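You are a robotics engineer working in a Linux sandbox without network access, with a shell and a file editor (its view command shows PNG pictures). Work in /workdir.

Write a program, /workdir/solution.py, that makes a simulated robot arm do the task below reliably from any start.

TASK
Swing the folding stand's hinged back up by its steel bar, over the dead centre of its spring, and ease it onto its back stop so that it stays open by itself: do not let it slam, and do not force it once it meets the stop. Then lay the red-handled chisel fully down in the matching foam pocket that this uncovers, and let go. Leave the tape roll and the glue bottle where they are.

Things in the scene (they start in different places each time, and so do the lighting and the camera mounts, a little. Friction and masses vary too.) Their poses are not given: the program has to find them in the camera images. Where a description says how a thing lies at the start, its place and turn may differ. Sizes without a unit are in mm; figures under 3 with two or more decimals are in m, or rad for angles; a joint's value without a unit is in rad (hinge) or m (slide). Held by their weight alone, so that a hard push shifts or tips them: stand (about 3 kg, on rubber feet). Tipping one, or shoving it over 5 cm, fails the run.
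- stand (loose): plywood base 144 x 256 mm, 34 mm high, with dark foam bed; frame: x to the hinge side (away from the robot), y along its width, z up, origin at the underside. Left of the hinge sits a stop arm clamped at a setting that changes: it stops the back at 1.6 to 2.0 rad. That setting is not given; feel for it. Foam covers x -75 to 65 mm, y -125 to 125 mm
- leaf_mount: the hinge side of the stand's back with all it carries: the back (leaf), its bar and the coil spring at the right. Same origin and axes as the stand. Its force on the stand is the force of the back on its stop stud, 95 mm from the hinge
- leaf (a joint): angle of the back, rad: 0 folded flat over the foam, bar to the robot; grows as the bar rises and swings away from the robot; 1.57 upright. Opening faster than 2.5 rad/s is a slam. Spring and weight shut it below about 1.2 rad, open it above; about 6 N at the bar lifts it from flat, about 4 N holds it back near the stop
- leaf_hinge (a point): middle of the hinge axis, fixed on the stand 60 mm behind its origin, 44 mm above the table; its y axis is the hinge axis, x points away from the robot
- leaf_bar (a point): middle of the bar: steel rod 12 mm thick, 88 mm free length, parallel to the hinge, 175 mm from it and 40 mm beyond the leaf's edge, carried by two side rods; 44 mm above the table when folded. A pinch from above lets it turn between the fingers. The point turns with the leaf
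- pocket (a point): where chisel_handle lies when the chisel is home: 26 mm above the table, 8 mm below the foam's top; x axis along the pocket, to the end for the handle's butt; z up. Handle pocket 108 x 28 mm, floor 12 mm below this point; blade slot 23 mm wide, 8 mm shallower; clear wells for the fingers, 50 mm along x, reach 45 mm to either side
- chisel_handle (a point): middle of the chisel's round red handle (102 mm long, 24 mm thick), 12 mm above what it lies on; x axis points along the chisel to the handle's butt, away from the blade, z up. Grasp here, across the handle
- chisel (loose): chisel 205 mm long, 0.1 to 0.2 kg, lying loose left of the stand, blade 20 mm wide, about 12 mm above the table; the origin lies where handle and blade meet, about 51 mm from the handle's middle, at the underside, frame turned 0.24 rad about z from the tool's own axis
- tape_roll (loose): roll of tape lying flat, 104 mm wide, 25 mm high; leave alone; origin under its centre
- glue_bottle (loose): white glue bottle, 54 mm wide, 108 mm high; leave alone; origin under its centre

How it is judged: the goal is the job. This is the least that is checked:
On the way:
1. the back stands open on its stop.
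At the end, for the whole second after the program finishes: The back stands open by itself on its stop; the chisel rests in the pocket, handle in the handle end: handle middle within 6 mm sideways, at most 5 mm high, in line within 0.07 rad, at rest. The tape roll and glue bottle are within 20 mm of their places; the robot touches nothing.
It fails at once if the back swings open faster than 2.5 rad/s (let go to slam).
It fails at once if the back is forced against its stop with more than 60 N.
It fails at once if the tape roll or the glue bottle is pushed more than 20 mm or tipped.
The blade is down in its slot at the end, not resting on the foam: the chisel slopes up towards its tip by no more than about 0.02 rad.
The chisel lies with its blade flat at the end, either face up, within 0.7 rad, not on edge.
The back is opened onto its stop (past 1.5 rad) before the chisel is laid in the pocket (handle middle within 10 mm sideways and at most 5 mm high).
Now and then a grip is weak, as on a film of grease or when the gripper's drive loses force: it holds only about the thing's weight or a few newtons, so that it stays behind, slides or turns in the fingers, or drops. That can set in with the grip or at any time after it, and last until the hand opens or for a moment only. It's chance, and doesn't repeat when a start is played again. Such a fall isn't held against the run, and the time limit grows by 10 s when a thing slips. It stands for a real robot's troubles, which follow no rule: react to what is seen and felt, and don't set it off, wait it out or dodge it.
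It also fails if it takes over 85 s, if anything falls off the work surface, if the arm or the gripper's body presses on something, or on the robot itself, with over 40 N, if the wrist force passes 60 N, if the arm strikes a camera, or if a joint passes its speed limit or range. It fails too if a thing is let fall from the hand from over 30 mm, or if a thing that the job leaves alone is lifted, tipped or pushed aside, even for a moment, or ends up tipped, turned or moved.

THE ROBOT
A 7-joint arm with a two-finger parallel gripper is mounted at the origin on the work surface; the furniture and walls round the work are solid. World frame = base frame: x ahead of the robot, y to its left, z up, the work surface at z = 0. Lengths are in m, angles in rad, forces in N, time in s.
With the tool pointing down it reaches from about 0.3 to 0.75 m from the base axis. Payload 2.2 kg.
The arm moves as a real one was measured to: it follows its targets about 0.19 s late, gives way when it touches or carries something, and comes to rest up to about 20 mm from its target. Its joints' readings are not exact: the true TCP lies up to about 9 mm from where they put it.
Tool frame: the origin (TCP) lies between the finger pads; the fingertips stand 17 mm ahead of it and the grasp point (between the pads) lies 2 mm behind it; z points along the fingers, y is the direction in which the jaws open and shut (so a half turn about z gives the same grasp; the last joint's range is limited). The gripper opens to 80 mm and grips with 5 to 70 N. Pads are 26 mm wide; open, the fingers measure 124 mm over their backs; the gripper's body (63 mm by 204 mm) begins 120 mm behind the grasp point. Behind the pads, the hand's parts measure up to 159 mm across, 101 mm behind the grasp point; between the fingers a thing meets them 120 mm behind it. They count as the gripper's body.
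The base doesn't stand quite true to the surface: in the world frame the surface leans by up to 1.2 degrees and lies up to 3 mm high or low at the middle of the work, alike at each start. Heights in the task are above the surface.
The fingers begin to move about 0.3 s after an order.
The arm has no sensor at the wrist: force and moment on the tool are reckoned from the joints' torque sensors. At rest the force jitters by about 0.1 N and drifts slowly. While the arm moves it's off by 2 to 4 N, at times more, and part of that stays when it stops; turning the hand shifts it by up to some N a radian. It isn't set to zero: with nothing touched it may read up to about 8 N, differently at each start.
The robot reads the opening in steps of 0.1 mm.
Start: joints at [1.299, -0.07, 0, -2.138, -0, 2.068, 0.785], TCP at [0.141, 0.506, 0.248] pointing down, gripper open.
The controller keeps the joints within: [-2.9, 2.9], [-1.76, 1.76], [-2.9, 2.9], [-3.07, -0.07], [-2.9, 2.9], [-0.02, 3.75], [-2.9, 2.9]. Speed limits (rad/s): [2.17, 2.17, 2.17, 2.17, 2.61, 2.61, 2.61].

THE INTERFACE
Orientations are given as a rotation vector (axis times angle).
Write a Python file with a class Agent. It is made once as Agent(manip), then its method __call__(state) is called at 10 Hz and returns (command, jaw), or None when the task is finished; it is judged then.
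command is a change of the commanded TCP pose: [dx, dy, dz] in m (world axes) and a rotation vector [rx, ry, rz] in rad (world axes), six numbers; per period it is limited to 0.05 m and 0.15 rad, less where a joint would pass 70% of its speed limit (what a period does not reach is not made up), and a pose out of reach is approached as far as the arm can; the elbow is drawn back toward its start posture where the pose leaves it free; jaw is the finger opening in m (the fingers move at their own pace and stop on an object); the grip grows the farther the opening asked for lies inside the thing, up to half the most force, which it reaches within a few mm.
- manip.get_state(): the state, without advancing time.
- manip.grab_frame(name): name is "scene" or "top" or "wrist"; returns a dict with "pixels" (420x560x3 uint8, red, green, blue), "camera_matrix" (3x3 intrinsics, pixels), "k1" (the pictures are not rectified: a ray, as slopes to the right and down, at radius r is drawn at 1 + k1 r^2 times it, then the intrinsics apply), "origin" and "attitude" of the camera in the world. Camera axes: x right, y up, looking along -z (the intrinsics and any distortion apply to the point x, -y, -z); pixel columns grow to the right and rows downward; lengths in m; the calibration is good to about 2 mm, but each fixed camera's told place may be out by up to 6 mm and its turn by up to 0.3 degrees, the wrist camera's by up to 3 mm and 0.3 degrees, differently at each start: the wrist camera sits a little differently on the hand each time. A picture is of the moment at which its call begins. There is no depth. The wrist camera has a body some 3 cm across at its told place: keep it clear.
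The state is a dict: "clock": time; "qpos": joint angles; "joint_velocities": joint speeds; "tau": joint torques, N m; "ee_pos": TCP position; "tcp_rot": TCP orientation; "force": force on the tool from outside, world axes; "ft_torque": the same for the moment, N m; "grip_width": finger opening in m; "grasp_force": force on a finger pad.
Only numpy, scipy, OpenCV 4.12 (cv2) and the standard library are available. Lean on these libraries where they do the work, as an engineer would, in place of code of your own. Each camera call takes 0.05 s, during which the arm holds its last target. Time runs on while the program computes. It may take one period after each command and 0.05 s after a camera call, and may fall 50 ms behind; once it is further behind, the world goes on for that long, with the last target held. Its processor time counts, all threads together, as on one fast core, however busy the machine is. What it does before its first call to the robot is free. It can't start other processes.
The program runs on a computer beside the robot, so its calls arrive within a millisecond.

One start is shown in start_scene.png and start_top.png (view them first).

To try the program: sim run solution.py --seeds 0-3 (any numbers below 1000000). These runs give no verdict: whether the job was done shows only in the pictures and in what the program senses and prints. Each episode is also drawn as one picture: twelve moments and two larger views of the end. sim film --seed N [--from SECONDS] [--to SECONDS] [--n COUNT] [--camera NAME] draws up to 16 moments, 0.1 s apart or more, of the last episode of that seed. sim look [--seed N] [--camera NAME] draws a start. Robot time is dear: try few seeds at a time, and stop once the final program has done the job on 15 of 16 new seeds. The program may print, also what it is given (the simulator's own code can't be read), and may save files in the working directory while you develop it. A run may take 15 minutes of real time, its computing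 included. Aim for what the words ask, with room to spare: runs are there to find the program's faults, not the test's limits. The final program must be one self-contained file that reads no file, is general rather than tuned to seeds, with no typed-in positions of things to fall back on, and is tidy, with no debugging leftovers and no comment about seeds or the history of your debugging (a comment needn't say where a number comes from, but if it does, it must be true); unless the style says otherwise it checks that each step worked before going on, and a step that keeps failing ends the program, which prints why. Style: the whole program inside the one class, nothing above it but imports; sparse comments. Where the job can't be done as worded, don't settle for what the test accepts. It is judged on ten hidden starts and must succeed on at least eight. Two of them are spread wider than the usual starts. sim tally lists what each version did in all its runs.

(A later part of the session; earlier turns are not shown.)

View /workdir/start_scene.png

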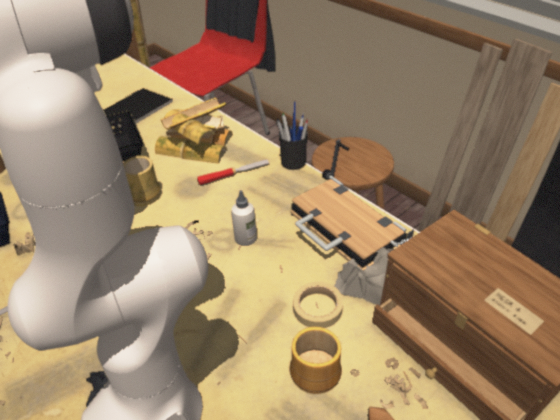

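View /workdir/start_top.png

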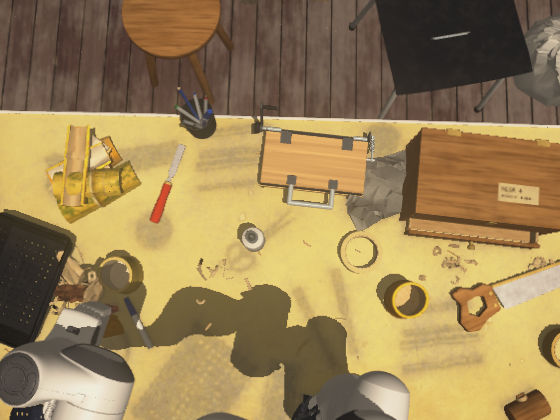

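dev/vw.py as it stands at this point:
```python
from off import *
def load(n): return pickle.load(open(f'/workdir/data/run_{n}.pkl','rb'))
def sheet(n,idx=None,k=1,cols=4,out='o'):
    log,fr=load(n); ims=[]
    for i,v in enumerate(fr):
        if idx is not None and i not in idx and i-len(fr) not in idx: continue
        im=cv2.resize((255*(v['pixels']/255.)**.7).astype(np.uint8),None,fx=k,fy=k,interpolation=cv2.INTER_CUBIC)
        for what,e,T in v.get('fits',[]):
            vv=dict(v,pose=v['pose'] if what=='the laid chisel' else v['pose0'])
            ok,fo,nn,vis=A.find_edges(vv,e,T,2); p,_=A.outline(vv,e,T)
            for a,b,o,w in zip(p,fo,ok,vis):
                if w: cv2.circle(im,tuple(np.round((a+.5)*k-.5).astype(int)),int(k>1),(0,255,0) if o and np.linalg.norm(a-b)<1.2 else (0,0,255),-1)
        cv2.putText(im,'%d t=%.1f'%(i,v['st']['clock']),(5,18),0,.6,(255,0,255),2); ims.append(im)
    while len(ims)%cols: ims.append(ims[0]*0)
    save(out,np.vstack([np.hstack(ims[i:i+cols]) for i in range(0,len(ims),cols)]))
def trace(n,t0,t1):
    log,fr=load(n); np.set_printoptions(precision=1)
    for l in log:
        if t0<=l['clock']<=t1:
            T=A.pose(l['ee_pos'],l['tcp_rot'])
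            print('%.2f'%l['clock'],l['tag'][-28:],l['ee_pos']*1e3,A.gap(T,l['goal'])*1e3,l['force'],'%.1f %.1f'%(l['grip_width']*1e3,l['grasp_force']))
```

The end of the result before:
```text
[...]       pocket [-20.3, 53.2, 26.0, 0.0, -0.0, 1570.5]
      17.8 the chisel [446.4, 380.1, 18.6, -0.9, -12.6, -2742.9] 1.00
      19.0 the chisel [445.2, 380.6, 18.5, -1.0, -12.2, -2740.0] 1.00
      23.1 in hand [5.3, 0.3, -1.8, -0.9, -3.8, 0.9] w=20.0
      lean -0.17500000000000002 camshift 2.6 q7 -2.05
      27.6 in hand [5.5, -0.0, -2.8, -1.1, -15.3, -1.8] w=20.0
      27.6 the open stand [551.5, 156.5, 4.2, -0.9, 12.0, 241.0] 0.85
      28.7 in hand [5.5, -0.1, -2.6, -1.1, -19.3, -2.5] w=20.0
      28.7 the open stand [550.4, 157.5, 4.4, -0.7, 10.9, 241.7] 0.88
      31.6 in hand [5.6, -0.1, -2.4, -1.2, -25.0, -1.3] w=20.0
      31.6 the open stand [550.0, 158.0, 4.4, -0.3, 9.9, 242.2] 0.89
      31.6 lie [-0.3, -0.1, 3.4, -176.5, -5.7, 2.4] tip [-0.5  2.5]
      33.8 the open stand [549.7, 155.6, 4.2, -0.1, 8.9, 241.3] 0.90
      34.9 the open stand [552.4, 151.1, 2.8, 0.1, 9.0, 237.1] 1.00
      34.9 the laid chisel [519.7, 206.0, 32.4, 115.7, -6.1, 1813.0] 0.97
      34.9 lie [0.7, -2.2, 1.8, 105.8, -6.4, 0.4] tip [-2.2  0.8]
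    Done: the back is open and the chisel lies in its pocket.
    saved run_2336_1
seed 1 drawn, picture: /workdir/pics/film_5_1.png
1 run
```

```bash
cd /workdir/dev; python3 -c "
from vw import *
log,fr=load('2336_1'); print([(i,round(v['st']['clock'],1),[f[0] for f in v.get('fits',[])]) for i,v in enumerate(fr)])
sheet('2336_1',[6,7,10,12,14,15],k=2,cols=2)
trace('2336_1',3.8,14); trace('2336_1',19,22.5); trace('2336_1',28,33)
"
```

View /workdir/data/o.png

View /workdir/pics/film_5_1.png

```text
[(0, 0.0, ['the stand']), (1, 2.5, ['the folded stand']), (2, 3.8, ['the folded stand']), (3, 6.0, ['the held bar']), (4, 15.4, ['the foam', 'the pocket']), (5, 17.8, ['the chisel']), (6, 19.0, ['the chisel']), (7, 23.1, ['held']), (8, 27.6, ['held']), (9, 27.6, ['the open stand']), (10, 28.7, ['held']), (11, 28.7, ['the open stand']), (12, 31.6, ['held']), (13, 31.6, ['the open stand']), (14, 33.8, ['the open stand']), (15, 34.9, ['the open stand', 'the laid chisel']), (16, 34.9, []), (17, 34.9, []), (18, 34.9, [])]
3.80 open_back/approach [439.  126.9  92.8] [ 2.3 -2.5 -0.   0.8  0.1 -5. ] [ 1.2 -0.  -3.2] 32.0 0.0
3.95 open_back/approach [438.9 127.3  92.8] [ 2.2 -2.1  4.5  0.7 -0.  -3.7] [ 1.4 -0.9 -1.7] 32.0 0.0
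4.05 open_back/approach [437.9 130.7  92.9] [ 1.4  1.3  9.1  0.6 -0.2  2.4] [ 0.9 -1.2 -1.8] 32.0 0.0
4.15 open_back/approach [436.3 134.3  92.3] [-0.1  4.9 13.   0.6 -0.5  9.2] [ 1.4 -0.8 -1.5] 32.0 0.0
4.25 open_back/approach [435.3 134.   90.1] [-1.1  4.7 15.2  1.2 -2.1  8.4] [ 0.7 -1.4 -1.4] 32.0 0.0
4.35 open_back/approach [435.2 130.6  86.4] [-1.1  1.3 16.1  1.7 -2.4 -1.2] [-0.8 -0.6 -2.3] 32.0 0.0
4.45 open_back/approach [435.7 127.2  82. ] [-0.5 -2.2 16.1  1.7 -1.7 -7.7] [ 1.  -3.6 -2. ] 32.0 0.0
4.55 open_back/approach [436.2 126.   77. ] [ 0.1 -3.3 15.7  0.7 -0.8 -7. ] [ 1.6 -1.6 -1.7] 32.0 0.0
4.65 open_back/approach [435.9 128.   71.6] [-0.2 -1.4 14.7 -0.7 -0.2 -1.6] [ 0.9 -2.9 -0.7] 32.0 0.0
4.75 open_back/approach [435.1 131.6  66.2] [-0.8  2.3 13.9 -1.5  0.1  3.6] [ 1.7 -1.1 -0.5] 32.0 0.0
4.85 open_back/approach [434.8 133.9  61.4] [-1.1  4.6 13.5 -1.3  0.1  4.6] [ 2.1 -2.2  0.6] 32.0 0.0
4.95 open_back/approach [435.4 132.9  57.2] [-0.5  3.6 10.  -0.6  0.1  1.6] [ 1.6 -2.6 -1.6] 32.0 0.0
5.05 open_back/approach [436.6 129.4  53.4] [ 0.7  0.1  6.3 -0.1 -0.3 -2.6] [ 1.1 -1.3 -0.6] 32.0 0.0
5.15 open_back/approach [437.2 126.2  50.3] [ 1.3 -3.1  3.2 -1.   0.1 -4.2] [ 2.  -1.   0.2] 32.0 0.0
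5.25 open_back/approach [437.  125.8  48.6] [ 1.1 -3.5  1.4 -1.5  0.9 -3.3] [ 1.6 -0.6 -0.2] 32.0 0.0
5.35 open_back/close [436.3 128.7  47.8] [ 0.4 -0.5  0.6 -1.   0.8  3.1] [ 1.4 -2.3 -0.5] 32.0 0.0
5.45 open_back/close [435.3 132.4  47.5] [-0.6  3.1  0.4 -0.3  0.7  9.9] [ 0.4 -2.9 -0.2] 32.0 0.0
5.55 open_back/close [434.9 133.7  47.5] [-1.   4.4  0.4  0.2  0.9 12.2] [ 1.2 -1.8 -1. ] 32.0 0.0
5.65 open_back/close [435.2 132.7  47.5] [-0.7  3.5  0.3  0.6  1.1  9.8] [ 0.  -2.  -1.4] 32.0 0.0
5.75 open_back/close [435.5 131.6  47.4] [-0.4  2.3  0.3  1.   1.3  6.9] [ 0.7 -2.3 -0.3] 25.9 0.0
5.85 open_back/close [435.6 131.1  47.4] [-0.3  1.8  0.2  1.4  1.5  5.5] [ 0.5 -2.8 -0.6] 16.2 0.0
5.95 open_back/close/hold [437.6 131.6  48.2] [ 1.7  2.3  1.   3.3 -3.5  5. ] [ 2.   0.1 -6.3] 8.7 35.0
6.05 open_back/swing [437.6 131.6  47.9] [-0.  -0.  -0.4  0.  -0.   0. ] [ 2.  -0.6 -2.4] 8.7 35.0
6.20 open_back/swing [437.6 131.6  47.9] [-0.   0.  -1.7  0.7  0.2 -0.4] [ 1.2 -0.9 -1.9] 8.7 35.0
6.30 open_back/swing [437.6 131.7  47.9] [-0.   0.1 -3.9  1.1  0.2 -0.5] [ 0.5 -1.8 -1.9] 8.7 35.0
6.40 open_back/swing [437.6 131.7  47.9] [-0.2  0.  -6.9  1.6  0.3 -0.7] [-0.3 -2.1 -1.5] 8.7 35.0
6.50 open_back/swing [437.7 131.7  47.9] [ -0.4  -0.  -10.7   2.    0.3  -0.9] [-0.5 -2.4 -1.4] 8.7 35.0
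6.60 open_back/swing [437.8 131.7  48. ] [ -0.7  -0.1 -15.2   2.6   0.2  -1.1] [-0.4 -2.3 -2.8] 8.7 35.0
6.70 open_back/swing [437.8 131.7  48.1] [ -1.3  -0.2 -20.4   3.    0.5  -1.3] [ 0.4 -2.1 -5.5] 8.7 35.0
6.80 open_back/swing [437.8 131.7  48.5] [ -2.2  -0.5 -26.    3.    2.   -1.1] [ 1.5 -2.1 -6.8] 8.7 35.0
6.90 open_back/swing [437.9 131.7  50.4] [ -3.3  -0.8 -30.8   2.3   5.1   0.1] [ 2.  -2.4 -8. ] 8.7 35.0
7.00 open_back/swing [438.1 131.7  54.1] [ -4.8  -1.2 -34.3   1.9   8.6   1.4] [ 3.8 -3.2 -7. ] 8.7 35.0
7.10 open_back/swing [438.4 131.6  59.2] [ -6.6  -1.8 -36.8   1.9  11.8   2.8] [ 0.9 -4.2 -8. ] 8.7 35.0
7.20 open_back/swing [439.  131.7  65.4] [ -8.6  -2.4 -38.7   2.1  14.6   4. ] [ 0.9 -4.7 -8.2] 8.7 35.0
7.30 open_back/swing [439.9 131.7  72.4] [-10.9  -3.1 -40.2   2.3  17.    4.7] [ 0.3 -4.  -8.6] 8.7 35.0
7.40 open_back/swing [441.2 131.9  79.9] [-13.4  -3.8 -41.2   2.4  19.2   5. ] [ 0.8 -4.3 -7.9] 8.7 35.0
7.50 open_back/swing [442.9 132.2  87.9] [-16.1  -4.7 -41.9   2.4  21.3   5.2] [-0.6 -3.5 -7.1] 8.7 35.0
7.60 open_back/swing [445.  132.5  96.3] [-18.9  -5.5 -42.1   2.4  23.3   5.4] [-0.1 -4.1 -7.9] 8.7 35.0
7.70 open_back/swing [447.7 133.  105. ] [-21.7  -6.4 -41.9   2.3  25.2   5.5] [-0.2 -4.7 -6.5] 8.7 35.0
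7.80 open_back/swing [451.  133.6 113.9] [-24.6  -7.4 -41.3   2.2  27.1   5.7] [-1.2 -5.2 -5.8] 8.7 35.0
7.90 open_back/swing [454.8 134.3 122.9] [-27.5  -8.3 -40.2   2.   28.8   5.7] [-2.  -5.7 -5.8] 8.7 35.0
8.00 open_back/swing [459.2 135.2 132. ] [-30.1  -9.2 -38.6   1.8  30.3   5.8] [-1.7 -6.  -4.6] 8.7 35.0
8.10 open_back/swing [464.3 136.2 141.1] [-32.5 -10.  -36.5   1.7  31.3   5.8] [-3.  -6.2 -3.6] 8.7 35.0
8.20 open_back/swing [470.2 137.4 150.5] [-34.4 -10.7 -33.6   2.   30.3   5.6] [-2.9 -5.2 -4.1] 8.7 35.0
8.30 open_back/swing [477.4 138.9 160.6] [-35.1 -11.1 -29.4   3.6  24.5   5.2] [-1.5 -6.8 -3.9] 8.7 35.0
8.40 open_back/swing [485.7 140.7 170.5] [-34.8 -11.3 -24.7   5.9  16.    4.6] [-1.  -4.5 -4.4] 8.7 35.0
8.50 open_back/swing [493.7 142.4 179. ] [-34.8 -11.6 -20.8   6.9  11.3   4. ] [-1.  -5.7 -2.6] 8.7 35.0
8.60 open_back/swing [501.6 144.1 186.1] [-34.7 -11.8 -17.6   6.9   9.    3.6] [-1.4 -4.5 -2.5] 8.7 35.0
8.70 open_back/swing [509.3 145.8 192.4] [-34.7 -12.  -14.8   6.1   8.6   3.2] [-1.8 -6.4 -1.3] 8.7 35.0
8.80 open_back/swing [517.3 147.5 198.2] [-34.  -12.1 -11.7   5.5   7.5   2.8] [-2.1 -5.4  0.1] 8.7 35.0
8.90 open_back/swing [525.5 149.3 203.4] [-32.6 -11.9  -8.9   5.    5.5   2.4] [-2.3 -6.4  0.8] 8.7 35.0
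9.00 open_back/swing [533.6 151.1 208.1] [-30.8 -11.7  -6.    4.5   3.4   2. ] [-1.1 -5.4  0. ] 8.7 35.0
9.10 open_back/swing [541.9 153.  212. ] [-28.3 -11.3  -3.5   4.3   0.4   1.6] [-0.6 -6.8  0.8] 8.7 35.0
9.20 open_back/swing [549.9 154.8 215. ] [-25.4 -10.8  -1.6   4.   -2.4   1.3] [ 0.2 -5.1  2.5] 8.7 35.0
9.30 open_back/swing [557.4 156.5 217.4] [-22.2 -10.1  -0.    3.7  -5.1   1. ] [-0.1 -3.6  1.1] 8.7 35.0
9.40 open_back/swing [564.4 158.  219.3] [-18.9  -9.5   1.2   3.5  -7.6   0.7] [-0.2 -4.8  0.4] 8.7 35.0
9.50 open_back/swing [570.7 159.5 220.7] [-15.5  -8.8   2.2   3.3  -9.8   0.4] [ 1.7 -6.   2.5] 8.7 35.0
9.60 open_back/swing [576.3 160.7 221.7] [-12.   -8.    3.    3.1 -11.6   0.2] [ 1.5 -4.1  2.1] 8.7 35.0
9.70 open_back/swing [581.  161.8 222.4] [ -8.5  -7.2   3.6   3.1 -13.2  -0. ] [ 2.1 -4.2  3.1] 8.7 35.0
9.80 open_back/swing [584.8 162.7 222.9] [ -5.1  -6.5   4.    3.1 -14.4  -0.2] [-0.4 -5.6  2.6] 8.7 35.0
9.90 open_back/swing/hold [587.8 163.4 223.2] [ -2.1  -5.8   4.3   3.1 -15.4  -0.4] [ 0.  -4.6  1. ] 8.7 35.0
10.00 open_back/swing/hold [589.8 163.8 223.4] [ -0.1  -5.3   4.5   3.3 -16.   -0.5] [ 1.1 -5.6  0.7] 8.7 35.0
10.10 open_back/swing/hold [590.9 164.1 223.4] [  1.   -5.1   4.5   3.4 -16.2  -0.6] [ 1.7 -5.7  2.1] 8.7 35.0
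10.20 open_back/swing/hold [591.6 164.2 223.5] [  1.6  -4.9   4.6   3.7 -16.6  -0.6] [ 2.9 -5.7  2. ] 8.7 35.0
10.30 pen_back/ease_onto_stop/hold [591.8 164.3 223.5] [  1.9  -4.9   4.6   4.  -16.7  -0.7] [ 2.7 -5.9  1.4] 8.7 35.0
10.40 pen_back/ease_onto_stop/hold [591.9 164.3 223.5] [  1.9  -4.9   4.6   4.2 -16.5  -0.7] [ 2.7 -6.   1.7] 8.7 35.0
10.50 pen_back/ease_onto_stop/hold [591.9 164.3 223.5] [  1.9  -4.9   4.6   4.4 -16.4  -0.8] [ 2.8 -5.9  1.8] 8.7 35.0
10.60 pen_back/ease_onto_stop/hold [591.9 164.3 223.5] [  1.9  -4.9   4.6   4.6 -16.4  -0.8] [ 2.9 -5.9  1.7] 8.7 35.0
10.70 pen_back/ease_onto_stop/hold [591.5 165.  222.2] [  1.6  -4.1   3.3   4.4 -14.3   0.4] [ 3.1 -3.5 -0.9] 14.2 0.8
10.80 open_back/ease_onto_stop [591.5 167.3 221.1] [  1.6  -1.9   7.9   4.7 -13.    3.9] [ 4.4 -3.8  0.1] 15.8 0.9
10.90 open_back/ease_onto_stop [591.7 168.5 220.6] [  1.8  -0.6   7.3   4.9 -12.5   5.7] [ 5.1 -3.   0.1] 16.0 0.9
11.00 open_back/ease_onto_stop [592.1 170.  219. ] [  2.3   0.9   5.7   4.6 -10.8   1.6] [ 4.5 -2.5  0.2] 16.0 0.9
11.10 open_back/ease_onto_stop [592.3 172.1 215.8] [ 2.4  3.   2.3  3.8 -6.7 -3. ] [ 3.5 -1.3 -0.9] 16.0 0.9
11.20 open_back/ease_onto_stop [591.8 172.9 213.1] [ 2.   3.8 -0.5  2.8 -2.7 -2.6] [ 3.4 -2.4  0.5] 20.1 1.0
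11.30 open_back/ease_onto_stop [591.8 172.7 212.9] [ 2.   3.6 -0.9  2.7 -2.3 -2.6] [ 2.8 -2.6  0. ] 24.9 1.0
11.40 open_back/ease_onto_stop [591.9 172.5 213. ] [ 2.   3.4 -0.9  2.9 -2.4 -1.7] [ 3.5 -1.8  0.3] 29.9 1.1
11.50 open_back/ease_onto_stop [591.9 172.5 213.2] [ 2.1  3.4 -0.9  3.2 -2.7 -1. ] [ 3.8 -2.  -0.4] 34.9 1.1
11.60 open_back/ease_onto_stop [591.9 172.5 213.2] [ 2.1  3.3 -0.9  3.3 -2.7 -1. ] [ 3.9 -1.8 -0.5] 39.9 1.1
11.70 open_back/ease_onto_stop [591.9 172.4 213.2] [ 2.1  3.3 -1.   3.4 -2.7 -1. ] [ 3.9 -1.9 -0.8] 44.9 1.2
11.80 open_back/ease_onto_stop [592.  172.4 213.2] [ 2.1  3.3 -1.   3.5 -2.6 -1.1] [ 3.8 -1.8 -1.3] 49.9 1.2
11.90 open_back/ease_onto_stop [592.  172.4 213.2] [ 2.1  3.2 -0.9  3.5 -2.6 -1.1] [ 4.  -1.8 -1.6] 54.9 1.3
12.00 open_back/ease_onto_stop [591.8 172.3 213.1] [ 1.9  3.1 -1.   3.1 -2.  -0.9] [ 4.1 -1.9 -1.8] 59.9 1.3
12.10 open_back/ease_onto_stop [591.6 172.1 213.1] [-0.2  2.5 -0.9  2.6 -1.3 -0.6] [ 4.1 -1.9 -1.5] 65.0 1.3
12.20 open_back/ease_onto_stop [591.4 172.  213. ] [-2.3  2.  -0.8  2.5 -0.8 -0.6] [ 4.3 -1.4 -2.3] 69.9 1.3
12.30 open_back/ease_onto_stop [590.9 171.8 212.9] [-4.8  1.3 -0.8  2.1  1.1 -0.7] [ 3.8 -0.8 -0.9] 74.9 1.4
12.40 open_back/ease_onto_stop [590.3 171.6 213.1] [-7.3  0.6 -0.4  1.5  4.  -0.4] [ 3.4 -0.9 -2.4] 79.2 1.3
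12.50 open_back/ease_onto_stop [590.7 171.6 213.1] [-8.9  0.1 -0.3  1.1  5.8  0.2] [ 2.9 -0.  -1.6] 79.9 1.3
12.60 open_back/ease_onto_stop [592.7 171.9 212.9] [-8.7 -0.1 -0.3  1.4  4.5 -0.1] [ 2.5  1.  -1.5] 80.0 1.3
12.70 open_back/ease_onto_stop [595.8 172.3 212.7] [-7.6 -0.2 -0.1  1.7  2.4 -0.8] [ 2.5  1.3 -1.9] 80.0 1.4
12.80 open_back/ease_onto_stop [599.1 172.6 212.4] [-6.3 -0.4  0.   1.9  0.4 -1.5] [ 2.2  0.8 -3.4] 80.0 1.4
12.90 open_back/ease_onto_stop [601.2 172.9 212.1] [-6.1 -0.5 -0.   1.1  1.6 -1.6] [ 2.9  0.3 -2.2] 80.0 0.6
13.00 open_back/ease_onto_stop [601.7 171.7 212.6] [-7.6 -2.2  0.6 -2.1  6.2 -1.9] [ 2.3 -2.3 -1.5] 80.0 0.4
13.10 open_back/ease_onto_stop [602.4 170.4 213.5] [-8.8 -4.   1.5 -3.4  8.  -3.2] [ 0.9 -1.8 -1.2] 80.0 0.0
13.20 open_back/ease_onto_stop [603.9 169.4 213.8] [-9.2 -5.4  1.9 -3.   6.5 -4.5] [-0.1 -2.4 -0.6] 80.0 0.0
13.30 open_back/ease_onto_stop [605.4 169.4 213.3] [-9.6 -6.   1.4 -2.7  6.2 -4.9] [ 1.1 -1.5 -0.6] 80.0 0.0
13.40 open_back/ease_onto_stop [607.4 170.7 212.2] [-9.6 -5.1  0.4 -2.4  5.8 -3.6] [ 1.5 -3.1 -0.2] 80.0 0.0
13.50 open_back/ease_onto_stop [610.1 172.8 211.4] [-8.8 -3.6 -0.4 -1.6  4.3 -1.7] [ 1.5 -0.8  0.2] 80.0 0.0
13.60 open_back/ease_onto_stop [613.5 174.6 211.3] [-7.4 -2.2 -0.5 -0.7  1.6 -0.4] [ 1.7 -2.2 -1.6] 80.0 0.0
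13.70 pen_back/ease_onto_stop/move [616.2 175.5 211.8] [-4.7 -1.3 -4.  -0.7  1.2 -0.2] [ 1.4 -1.5 -2.2] 80.0 0.0
13.80 pen_back/ease_onto_stop/move [618.2 175.7 212.6] [ -2.7  -1.1 -13.7  -1.2   2.4  -0.6] [ 2.5 -1.6 -3.1] 80.0 0.0
13.90 pen_back/ease_onto_stop/move [619.4 175.5 213.9] [ -1.5  -1.3 -25.4  -1.6   3.8  -1.4] [ 0.8 -0.6 -3.6] 80.0 0.0
14.00 pen_back/ease_onto_stop/move [620.3 175.5 218. ] [ -0.6  -1.3 -31.8  -1.8   4.5  -1.8] [ 1.6 -1.9 -2.3] 80.0 0.0
19.11 _chisel/pick_chisel/approach [452.6 385.2  65.4] [ 3.2  2.8  4.3  0.8 -4.9  0.6] [-0.1 -0.1 -1.6] 38.0 0.0
19.21 _chisel/pick_chisel/approach [452.2 384.2  65.1] [ 2.8  1.8  6.5 -0.5 -4.3  0.1] [-0.4  0.7 -0.8] 38.0 0.0
19.31 _chisel/pick_chisel/approach [451.8 381.8  63.5] [ 2.5 -0.5  7.4 -2.7 -2.6 -2.7] [ 1.1  1.9 -1.8] 38.0 0.0
19.41 _chisel/pick_chisel/approach [451.5 379.5  61.4] [ 2.2 -2.9  7.8 -3.3 -1.5 -5.7] [ 0.9  0.7 -2.2] 38.0 0.0
19.51 _chisel/pick_chisel/approach [450.9 378.6  59.7] [ 1.7 -3.7  8.6 -2.7 -1.6 -5.2] [ 0.1  0.4 -1.3] 38.0 0.0
19.61 _chisel/pick_chisel/approach [450.2 379.8  58.3] [ 0.9 -2.5  9.7 -2.  -2.4 -2.5] [-0.3  1.3 -0.9] 38.0 0.0
19.71 _chisel/pick_chisel/approach [448.8 381.6  56.2] [-0.4 -0.7 10.1 -2.5 -3.   1.7] [-1.3  1.  -1.2] 38.0 0.0
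19.81 _chisel/pick_chisel/approach [447.7 382.7  53.1] [-1.4  0.4  9.5 -3.6 -2.8  4.4] [-1.2  0.8 -1.6] 38.0 0.0
19.91 _chisel/pick_chisel/approach [447.6 382.6  49.5] [-1.5  0.2  8.4 -2.6 -0.8  0.9] [ 0.   2.2 -1.1] 38.0 0.0
20.01 _chisel/pick_chisel/approach [448.7 381.3  46. ] [-0.4 -1.   7.4 -0.6  1.5 -4.3] [-0.2  1.6 -1.9] 38.0 0.0
20.11 _chisel/pick_chisel/approach [450.3 379.6  43.2] [ 1.2 -2.7  7.1 -0.4  1.1 -4.2] [-0.3  1.8 -2.4] 38.0 0.0
20.21 _chisel/pick_chisel/approach [450.8 379.4  41.2] [ 1.7 -2.9  7.6 -0.7 -0.1 -3.3] [-0.7  1.3 -1.1] 38.0 0.0
20.31 _chisel/pick_chisel/approach [449.6 381.1  39.5] [ 0.6 -1.2  8.4 -1.5 -1.5  0.9] [ 0.   1.9 -2.8] 38.0 0.0
20.41 _chisel/pick_chisel/approach [447.6 383.5  37.7] [-1.3  1.3  9.1 -2.  -2.4  6.7] [-0.2  2.6 -1.7] 38.0 0.0
20.51 _chisel/pick_chisel/approach [446.6 384.7  35.4] [-2.3  2.4  9.3 -1.7 -2.   8.5] [-0.3  1.5 -1.2] 38.0 0.0
20.61 _chisel/pick_chisel/approach [447.4 383.6  32.4] [-1.5  1.4  8.8 -0.  -0.1  1.3] [-0.   0.5 -0.6] 38.0 0.0
20.71 _chisel/pick_chisel/approach [449.3 381.1  29.1] [ 0.4 -1.1  8.  -0.   0.5 -6.6] [-1.7  1.   0.9] 38.0 0.0
20.81 _chisel/pick_chisel/approach [450.6 379.4  26. ] [ 1.8 -2.8  7.4 -0.8 -0.  -8.4] [-0.3  0.2 -0.4] 38.0 0.0
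20.91 _chisel/pick_chisel/approach [450.2 379.8  23.3] [ 1.4 -2.4  5.9 -0.5  0.2 -3.5] [-0.8  1.6 -2.1] 38.0 0.0
21.01 _chisel/pick_chisel/approach [449.4 381.2  22.1] [ 0.6 -1.   4.7  0.  -0.5  0.2] [ 0.3 -0.6  3.6] 38.0 2.1
21.11 _chisel/pick_chisel/approach [449.3 382.2  22.4] [ 0.4 -0.   5.   0.3 -1.8  2. ] [ 0.4 -0.3  0.8] 38.0 0.9
21.21 _chisel/pick_chisel/approach [449.1 382.6  22.3] [ 0.3  0.4  4.9 -0.1 -2.7  3.2] [ 1.2 -0.6  1. ] 38.0 1.4
21.31 tow_chisel/pick_chisel/close [449.2 382.5  22.2] [ 0.3  0.3  4.8 -0.1 -2.7  2.8] [0.3 0.3 2.6] 38.0 2.1
21.41 tow_chisel/pick_chisel/close [449.2 382.5  22.2] [ 0.4  0.3  4.8  0.9 -1.8  0.4] [0.  0.2 3.1] 38.0 2.1
21.51 tow_chisel/pick_chisel/close [449.3 382.5  22.2] [ 0.4  0.3  4.8  1.  -1.8  0.1] [-0.5  0.2  2.8] 38.0 1.9
21.61 tow_chisel/pick_chisel/close [449.3 382.5  22.2] [ 0.4  0.3  4.8  1.  -1.9  0.1] [-0.4  0.3  3. ] 38.0 1.9
21.71 tow_chisel/pick_chisel/close [449.3 383.   22.4] [ 0.4  0.7  5.   1.3 -2.3  0.7] [-0.5  1.7  0.8] 31.8 0.9
21.81 tow_chisel/pick_chisel/close [449.  383.2  22.4] [ 0.2  1.   5.   1.1 -2.5  1.5] [0.6 1.3 1.3] 22.3 1.8
21.91 hisel/pick_chisel/close/hold [449.  383.3  22.4] [ 0.2  1.1  5.   0.7 -2.8  1.7] [-0.1  2.1  1.7] 20.0 35.5
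22.01 stow_chisel/pick_chisel/move [449.  383.3  22.4] [ 0.1  1.1  0.4  0.5 -3.   1.7] [-0.2  1.9  1.6] 20.0 35.5
22.16 stow_chisel/pick_chisel/move [449.  383.3  22.4] [  0.2   1.1 -12.9   0.4  -3.1   1.3] [-0.2  1.7  1.9] 20.0 35.5
22.26 stow_chisel/pick_chisel/move [449.1 383.3  22.4] [  0.2   1.1 -33.1   2.   -1.8  -1.7] [-0.3  1.2  0.7] 20.0 35.5
22.36 stow_chisel/pick_chisel/move [449.  383.   23.4] [  0.1   0.8 -57.    2.    2.4  -2.6] [-0.1  1.9 -3.2] 20.0 35.0
28.06 ow_chisel/lay_in_pocket/move [521.8 195.4 108.1] [ 1.1 -2.4 43.2  8.8 -2.9 -0.4] [ 1.6 -2.8 -1.7] 20.0 35.0
28.16 ow_chisel/lay_in_pocket/move [519.7 195.1  93.9] [-0.8 -2.9 32.7  4.  -1.7 -0.2] [ 0.6 -1.6 -2.6] 20.0 35.0
28.26 ow_chisel/lay_in_pocket/move [517.9 195.8  78.7] [-2.7 -2.2 17.5 -0.3  2.   1. ] [ 0.8 -2.3 -1.9] 20.0 35.0
28.36 ow_chisel/lay_in_pocket/move [516.8 197.1  66.5] [-3.8 -0.9  5.3 -1.7  5.5  2.3] [ 1.9 -2.7 -2.3] 20.0 35.0
28.46 ow_chisel/lay_in_pocket/move [517.  198.   60.1] [-3.5 -0.  -1.2 -2.4  7.3  3.6] [ 0.3 -2.9 -2.4] 20.0 35.0
28.56 ow_chisel/lay_in_pocket/move [519.4 198.5  59.6] [-1.1  0.5 -1.6 -1.3  4.7  2.9] [ 0.4 -2.2 -3.2] 20.0 35.0
28.66 ow_chisel/lay_in_pocket/move [522.2 198.5  61.5] [2.3 0.  0.2 2.2 1.3 0.8] [ 1.1 -2.2 -3.1] 20.0 35.0
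28.86 ow_chisel/lay_in_pocket/move [523.6 198.4  63.2] [ 4.3 -0.6  2.   5.4 -0.9 -0.8] [ 0.6 -1.4 -3.3] 20.0 35.0
28.96 ow_chisel/lay_in_pocket/move [523.5 198.4  63.4] [ 4.2 -0.6  2.2  4.  -1.8 -0.3] [ 1.9 -1.4 -4. ] 20.0 35.0
29.06 hisel/lay_in_pocket/approach [522.  198.2  62.5] [ 2.7 -0.8  1.2  0.2 -0.7  0.2] [ 2.3 -1.  -2.8] 20.0 35.0
29.16 hisel/lay_in_pocket/approach [519.9 198.3  61. ] [ 0.6 -0.7  1.2 -1.5  2.   0.2] [ 2.1 -0.1 -3.2] 20.0 35.0
29.26 hisel/lay_in_pocket/approach [518.8 198.8  60.4] [-0.5 -0.1  1.9 -1.4  2.9  1.2] [ 1.2 -1.1 -2.9] 20.0 35.0
29.36 hisel/lay_in_pocket/approach [519.2 199.5  60.6] [-0.1  0.6  3.5 -0.2  0.8  2.1] [ 0.7 -1.9 -2. ] 20.0 35.0
29.46 hisel/lay_in_pocket/approach [519.8 199.8  60.9] [ 0.6  0.9  5.2  1.  -1.5  2.2] [ 0.9 -2.  -2.3] 20.0 35.0
29.56 hisel/lay_in_pocket/approach [520.  199.7  61. ] [ 0.8  0.7  6.7  1.2 -2.   1.9] [ 1.5 -1.3 -1.6] 20.0 35.0
29.66 hisel/lay_in_pocket/approach [519.8 199.3  60.4] [ 0.6  0.3  7.5  0.9 -1.3  1.3] [ 1.5 -1.9 -1.6] 20.0 35.0
29.76 hisel/lay_in_pocket/approach [519.3 198.9  58.7] [ 0.1 -0.   7.2  0.6 -0.4  1.1] [ 0.3 -2.6 -2.3] 20.0 35.0
29.86 hisel/lay_in_pocket/approach [518.9 198.8  56.1] [-0.3 -0.2  6.   0.4  0.2  1.3] [ 1.4 -2.7 -2.2] 20.0 35.0
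29.96 hisel/lay_in_pocket/approach [518.7 198.8  53.3] [-0.5 -0.2  4.7  0.3  0.8  0.9] [ 1.5 -1.6 -2.4] 20.0 35.0
30.06 hisel/lay_in_pocket/approach [518.6 198.7  51. ] [-0.6 -0.2  3.7  0.2  1.3  0.4] [-0.2 -2.8 -1.2] 20.0 35.0
30.16 hisel/lay_in_pocket/approach [518.5 198.7  49.6] [-0.6 -0.2  3.7  0.2  1.4  0.4] [-0.2 -1.7 -1.5] 20.0 35.0
30.26 hisel/lay_in_pocket/approach [518.6 198.8  49. ] [-0.5 -0.1  4.5  0.4  0.9  0.5] [ 0.7 -0.9 -2.3] 20.0 35.0
30.36 hisel/lay_in_pocket/approach [518.8 198.9  48.7] [-0.3 -0.   5.6  0.7  0.2  0.6] [ 0.6 -0.6 -1.9] 20.0 35.0
30.46 hisel/lay_in_pocket/approach [519.  199.   47.8] [-0.2  0.1  6.2  1.  -0.3  0.7] [ 1.8 -0.  -2.3] 20.0 35.0
30.56 hisel/lay_in_pocket/approach [518.9 199.   46.2] [-0.2  0.1  5.9  1.  -0.3  0.5] [ 1.2 -0.4 -1.9] 20.0 35.0
30.66 hisel/lay_in_pocket/approach [518.7 198.9  43.9] [-0.4  0.   5.   0.9  0.4 -0.1] [ 1.1 -0.8 -2.2] 20.0 35.0
30.76 hisel/lay_in_pocket/approach [518.4 198.8  41.5] [-0.7 -0.1  4.1  0.7  1.  -0.2] [ 1.6 -0.2 -2.7] 20.0 35.0
30.86 hisel/lay_in_pocket/approach [518.3 198.8  39.7] [-0.8 -0.1  3.6  0.5  1.4  0. ] [ 2.4 -1.8 -1.5] 20.0 35.0
30.96 hisel/lay_in_pocket/approach [518.3 198.8  38.5] [-0.7 -0.1  3.8  0.5  0.9  0.6] [ 1.9 -1.9 -1.9] 20.0 35.0
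31.06 hisel/lay_in_pocket/approach [518.4 198.9  37.8] [-0.7 -0.   4.6  0.6  0.5  0.9] [ 1.5 -2.3 -2.5] 20.0 35.0
31.16 hisel/lay_in_pocket/approach [518.5 199.   37.2] [-0.6  0.1  5.3  0.8  0.1  0.7] [ 0.7 -2.1 -1.3] 20.0 35.2
31.26 hisel/lay_in_pocket/approach [518.6 199.   37. ] [-0.4  0.1  6.5  1.2 -0.3  0. ] [-0.2 -2.7  0.7] 20.0 35.4
31.36 hisel/lay_in_pocket/approach [518.6 199.   36.8] [-0.4  0.2  7.7  1.3 -0.6 -0.3] [-0.5 -3.4  1.7] 20.0 35.7
31.46 hisel/lay_in_pocket/approach [518.7 199.1  36.7] [-0.3  0.2  8.4  1.2 -0.9  0.1] [-1.3 -3.6  4. ] 20.0 36.1
31.56 l/lay_in_pocket/release/hold [518.8 199.1  36.5] [-0.3  0.2  0.   1.1 -1.2  0.7] [-2.3 -4.1  5.6] 20.0 36.5
31.76 l/lay_in_pocket/release/hold [518.8 199.1  36.4] [-0.3  0.2 -0.1  1.1 -1.3  0.7] [-3.  -3.9  6.3] 20.0 36.7
31.86 l/lay_in_pocket/release/hold [519.  199.2  36.9] [-0.1  0.3  0.4  1.5 -2.   0.7] [-1.7 -3.   2.1] 20.0 35.6
31.96 l/lay_in_pocket/release/hold [519.1 199.2  37. ] [ 0.1  0.3  0.5  1.8 -2.1  0.5] [-0.9 -2.1  0.2] 20.0 35.4
32.06 l/lay_in_pocket/release/hold [520.  199.4  37.6] [ 0.9  0.4  1.1  2.4 -3.5  0.1] [ 0.9 -1.7  0.7] 26.2 0.4
32.16 l/lay_in_pocket/release/hold [520.9 199.5  38.2] [ 1.9  0.6  1.7  3.  -5.  -0.3] [ 0.1 -2.1 -0.5] 32.8 0.2
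32.26 l/lay_in_pocket/release/move [521.  199.4  38.3] [ 2.7  0.6 -2.5  3.1 -5.1 -0.4] [ 0.  -2.4 -0.5] 33.9 0.3
32.36 l/lay_in_pocket/release/move [521.  199.4  38.3] [  4.5   0.8 -13.6   3.1  -5.2  -0.4] [-0.1 -2.4 -0.4] 34.0 0.3
32.46 l/lay_in_pocket/release/move [520.8 199.4  38.6] [  6.5   1.1 -27.    2.6  -4.3  -0.3] [-0.2 -2.2 -0.6] 34.0 0.0
32.56 l/lay_in_pocket/release/move [519.4 199.1  41.2] [  7.    1.  -35.5   0.1   0.7   0.4] [ 0.4 -2.7 -2.7] 34.0 0.0
32.66 l/lay_in_pocket/release/move [518.6 199.4  49. ] [  6.8   1.3 -31.9  -1.5   3.5   1.2] [ 1.2 -1.4 -2.8] 34.0 0.0
32.76 stow_chisel/inspect/move [518.8 200.1  61.6] [  7.1   5.8 -21.4  -2.6   6.2   1.2] [ 0.  -1.6 -0.6] 34.0 0.0
32.86 stow_chisel/inspect/move [519.  200.7  74.7] [  7.4  17.  -14.2  -5.4  13.7   0.3] [ 1.6 -2.9  0.4] 34.0 0.0
32.96 stow_chisel/inspect/move [517.8 199.6  83.8] [  6.3  31.7 -14.1 -10.2  27.   -1.9] [ 1.4 -1.2  1. ] 34.0 0.0
```

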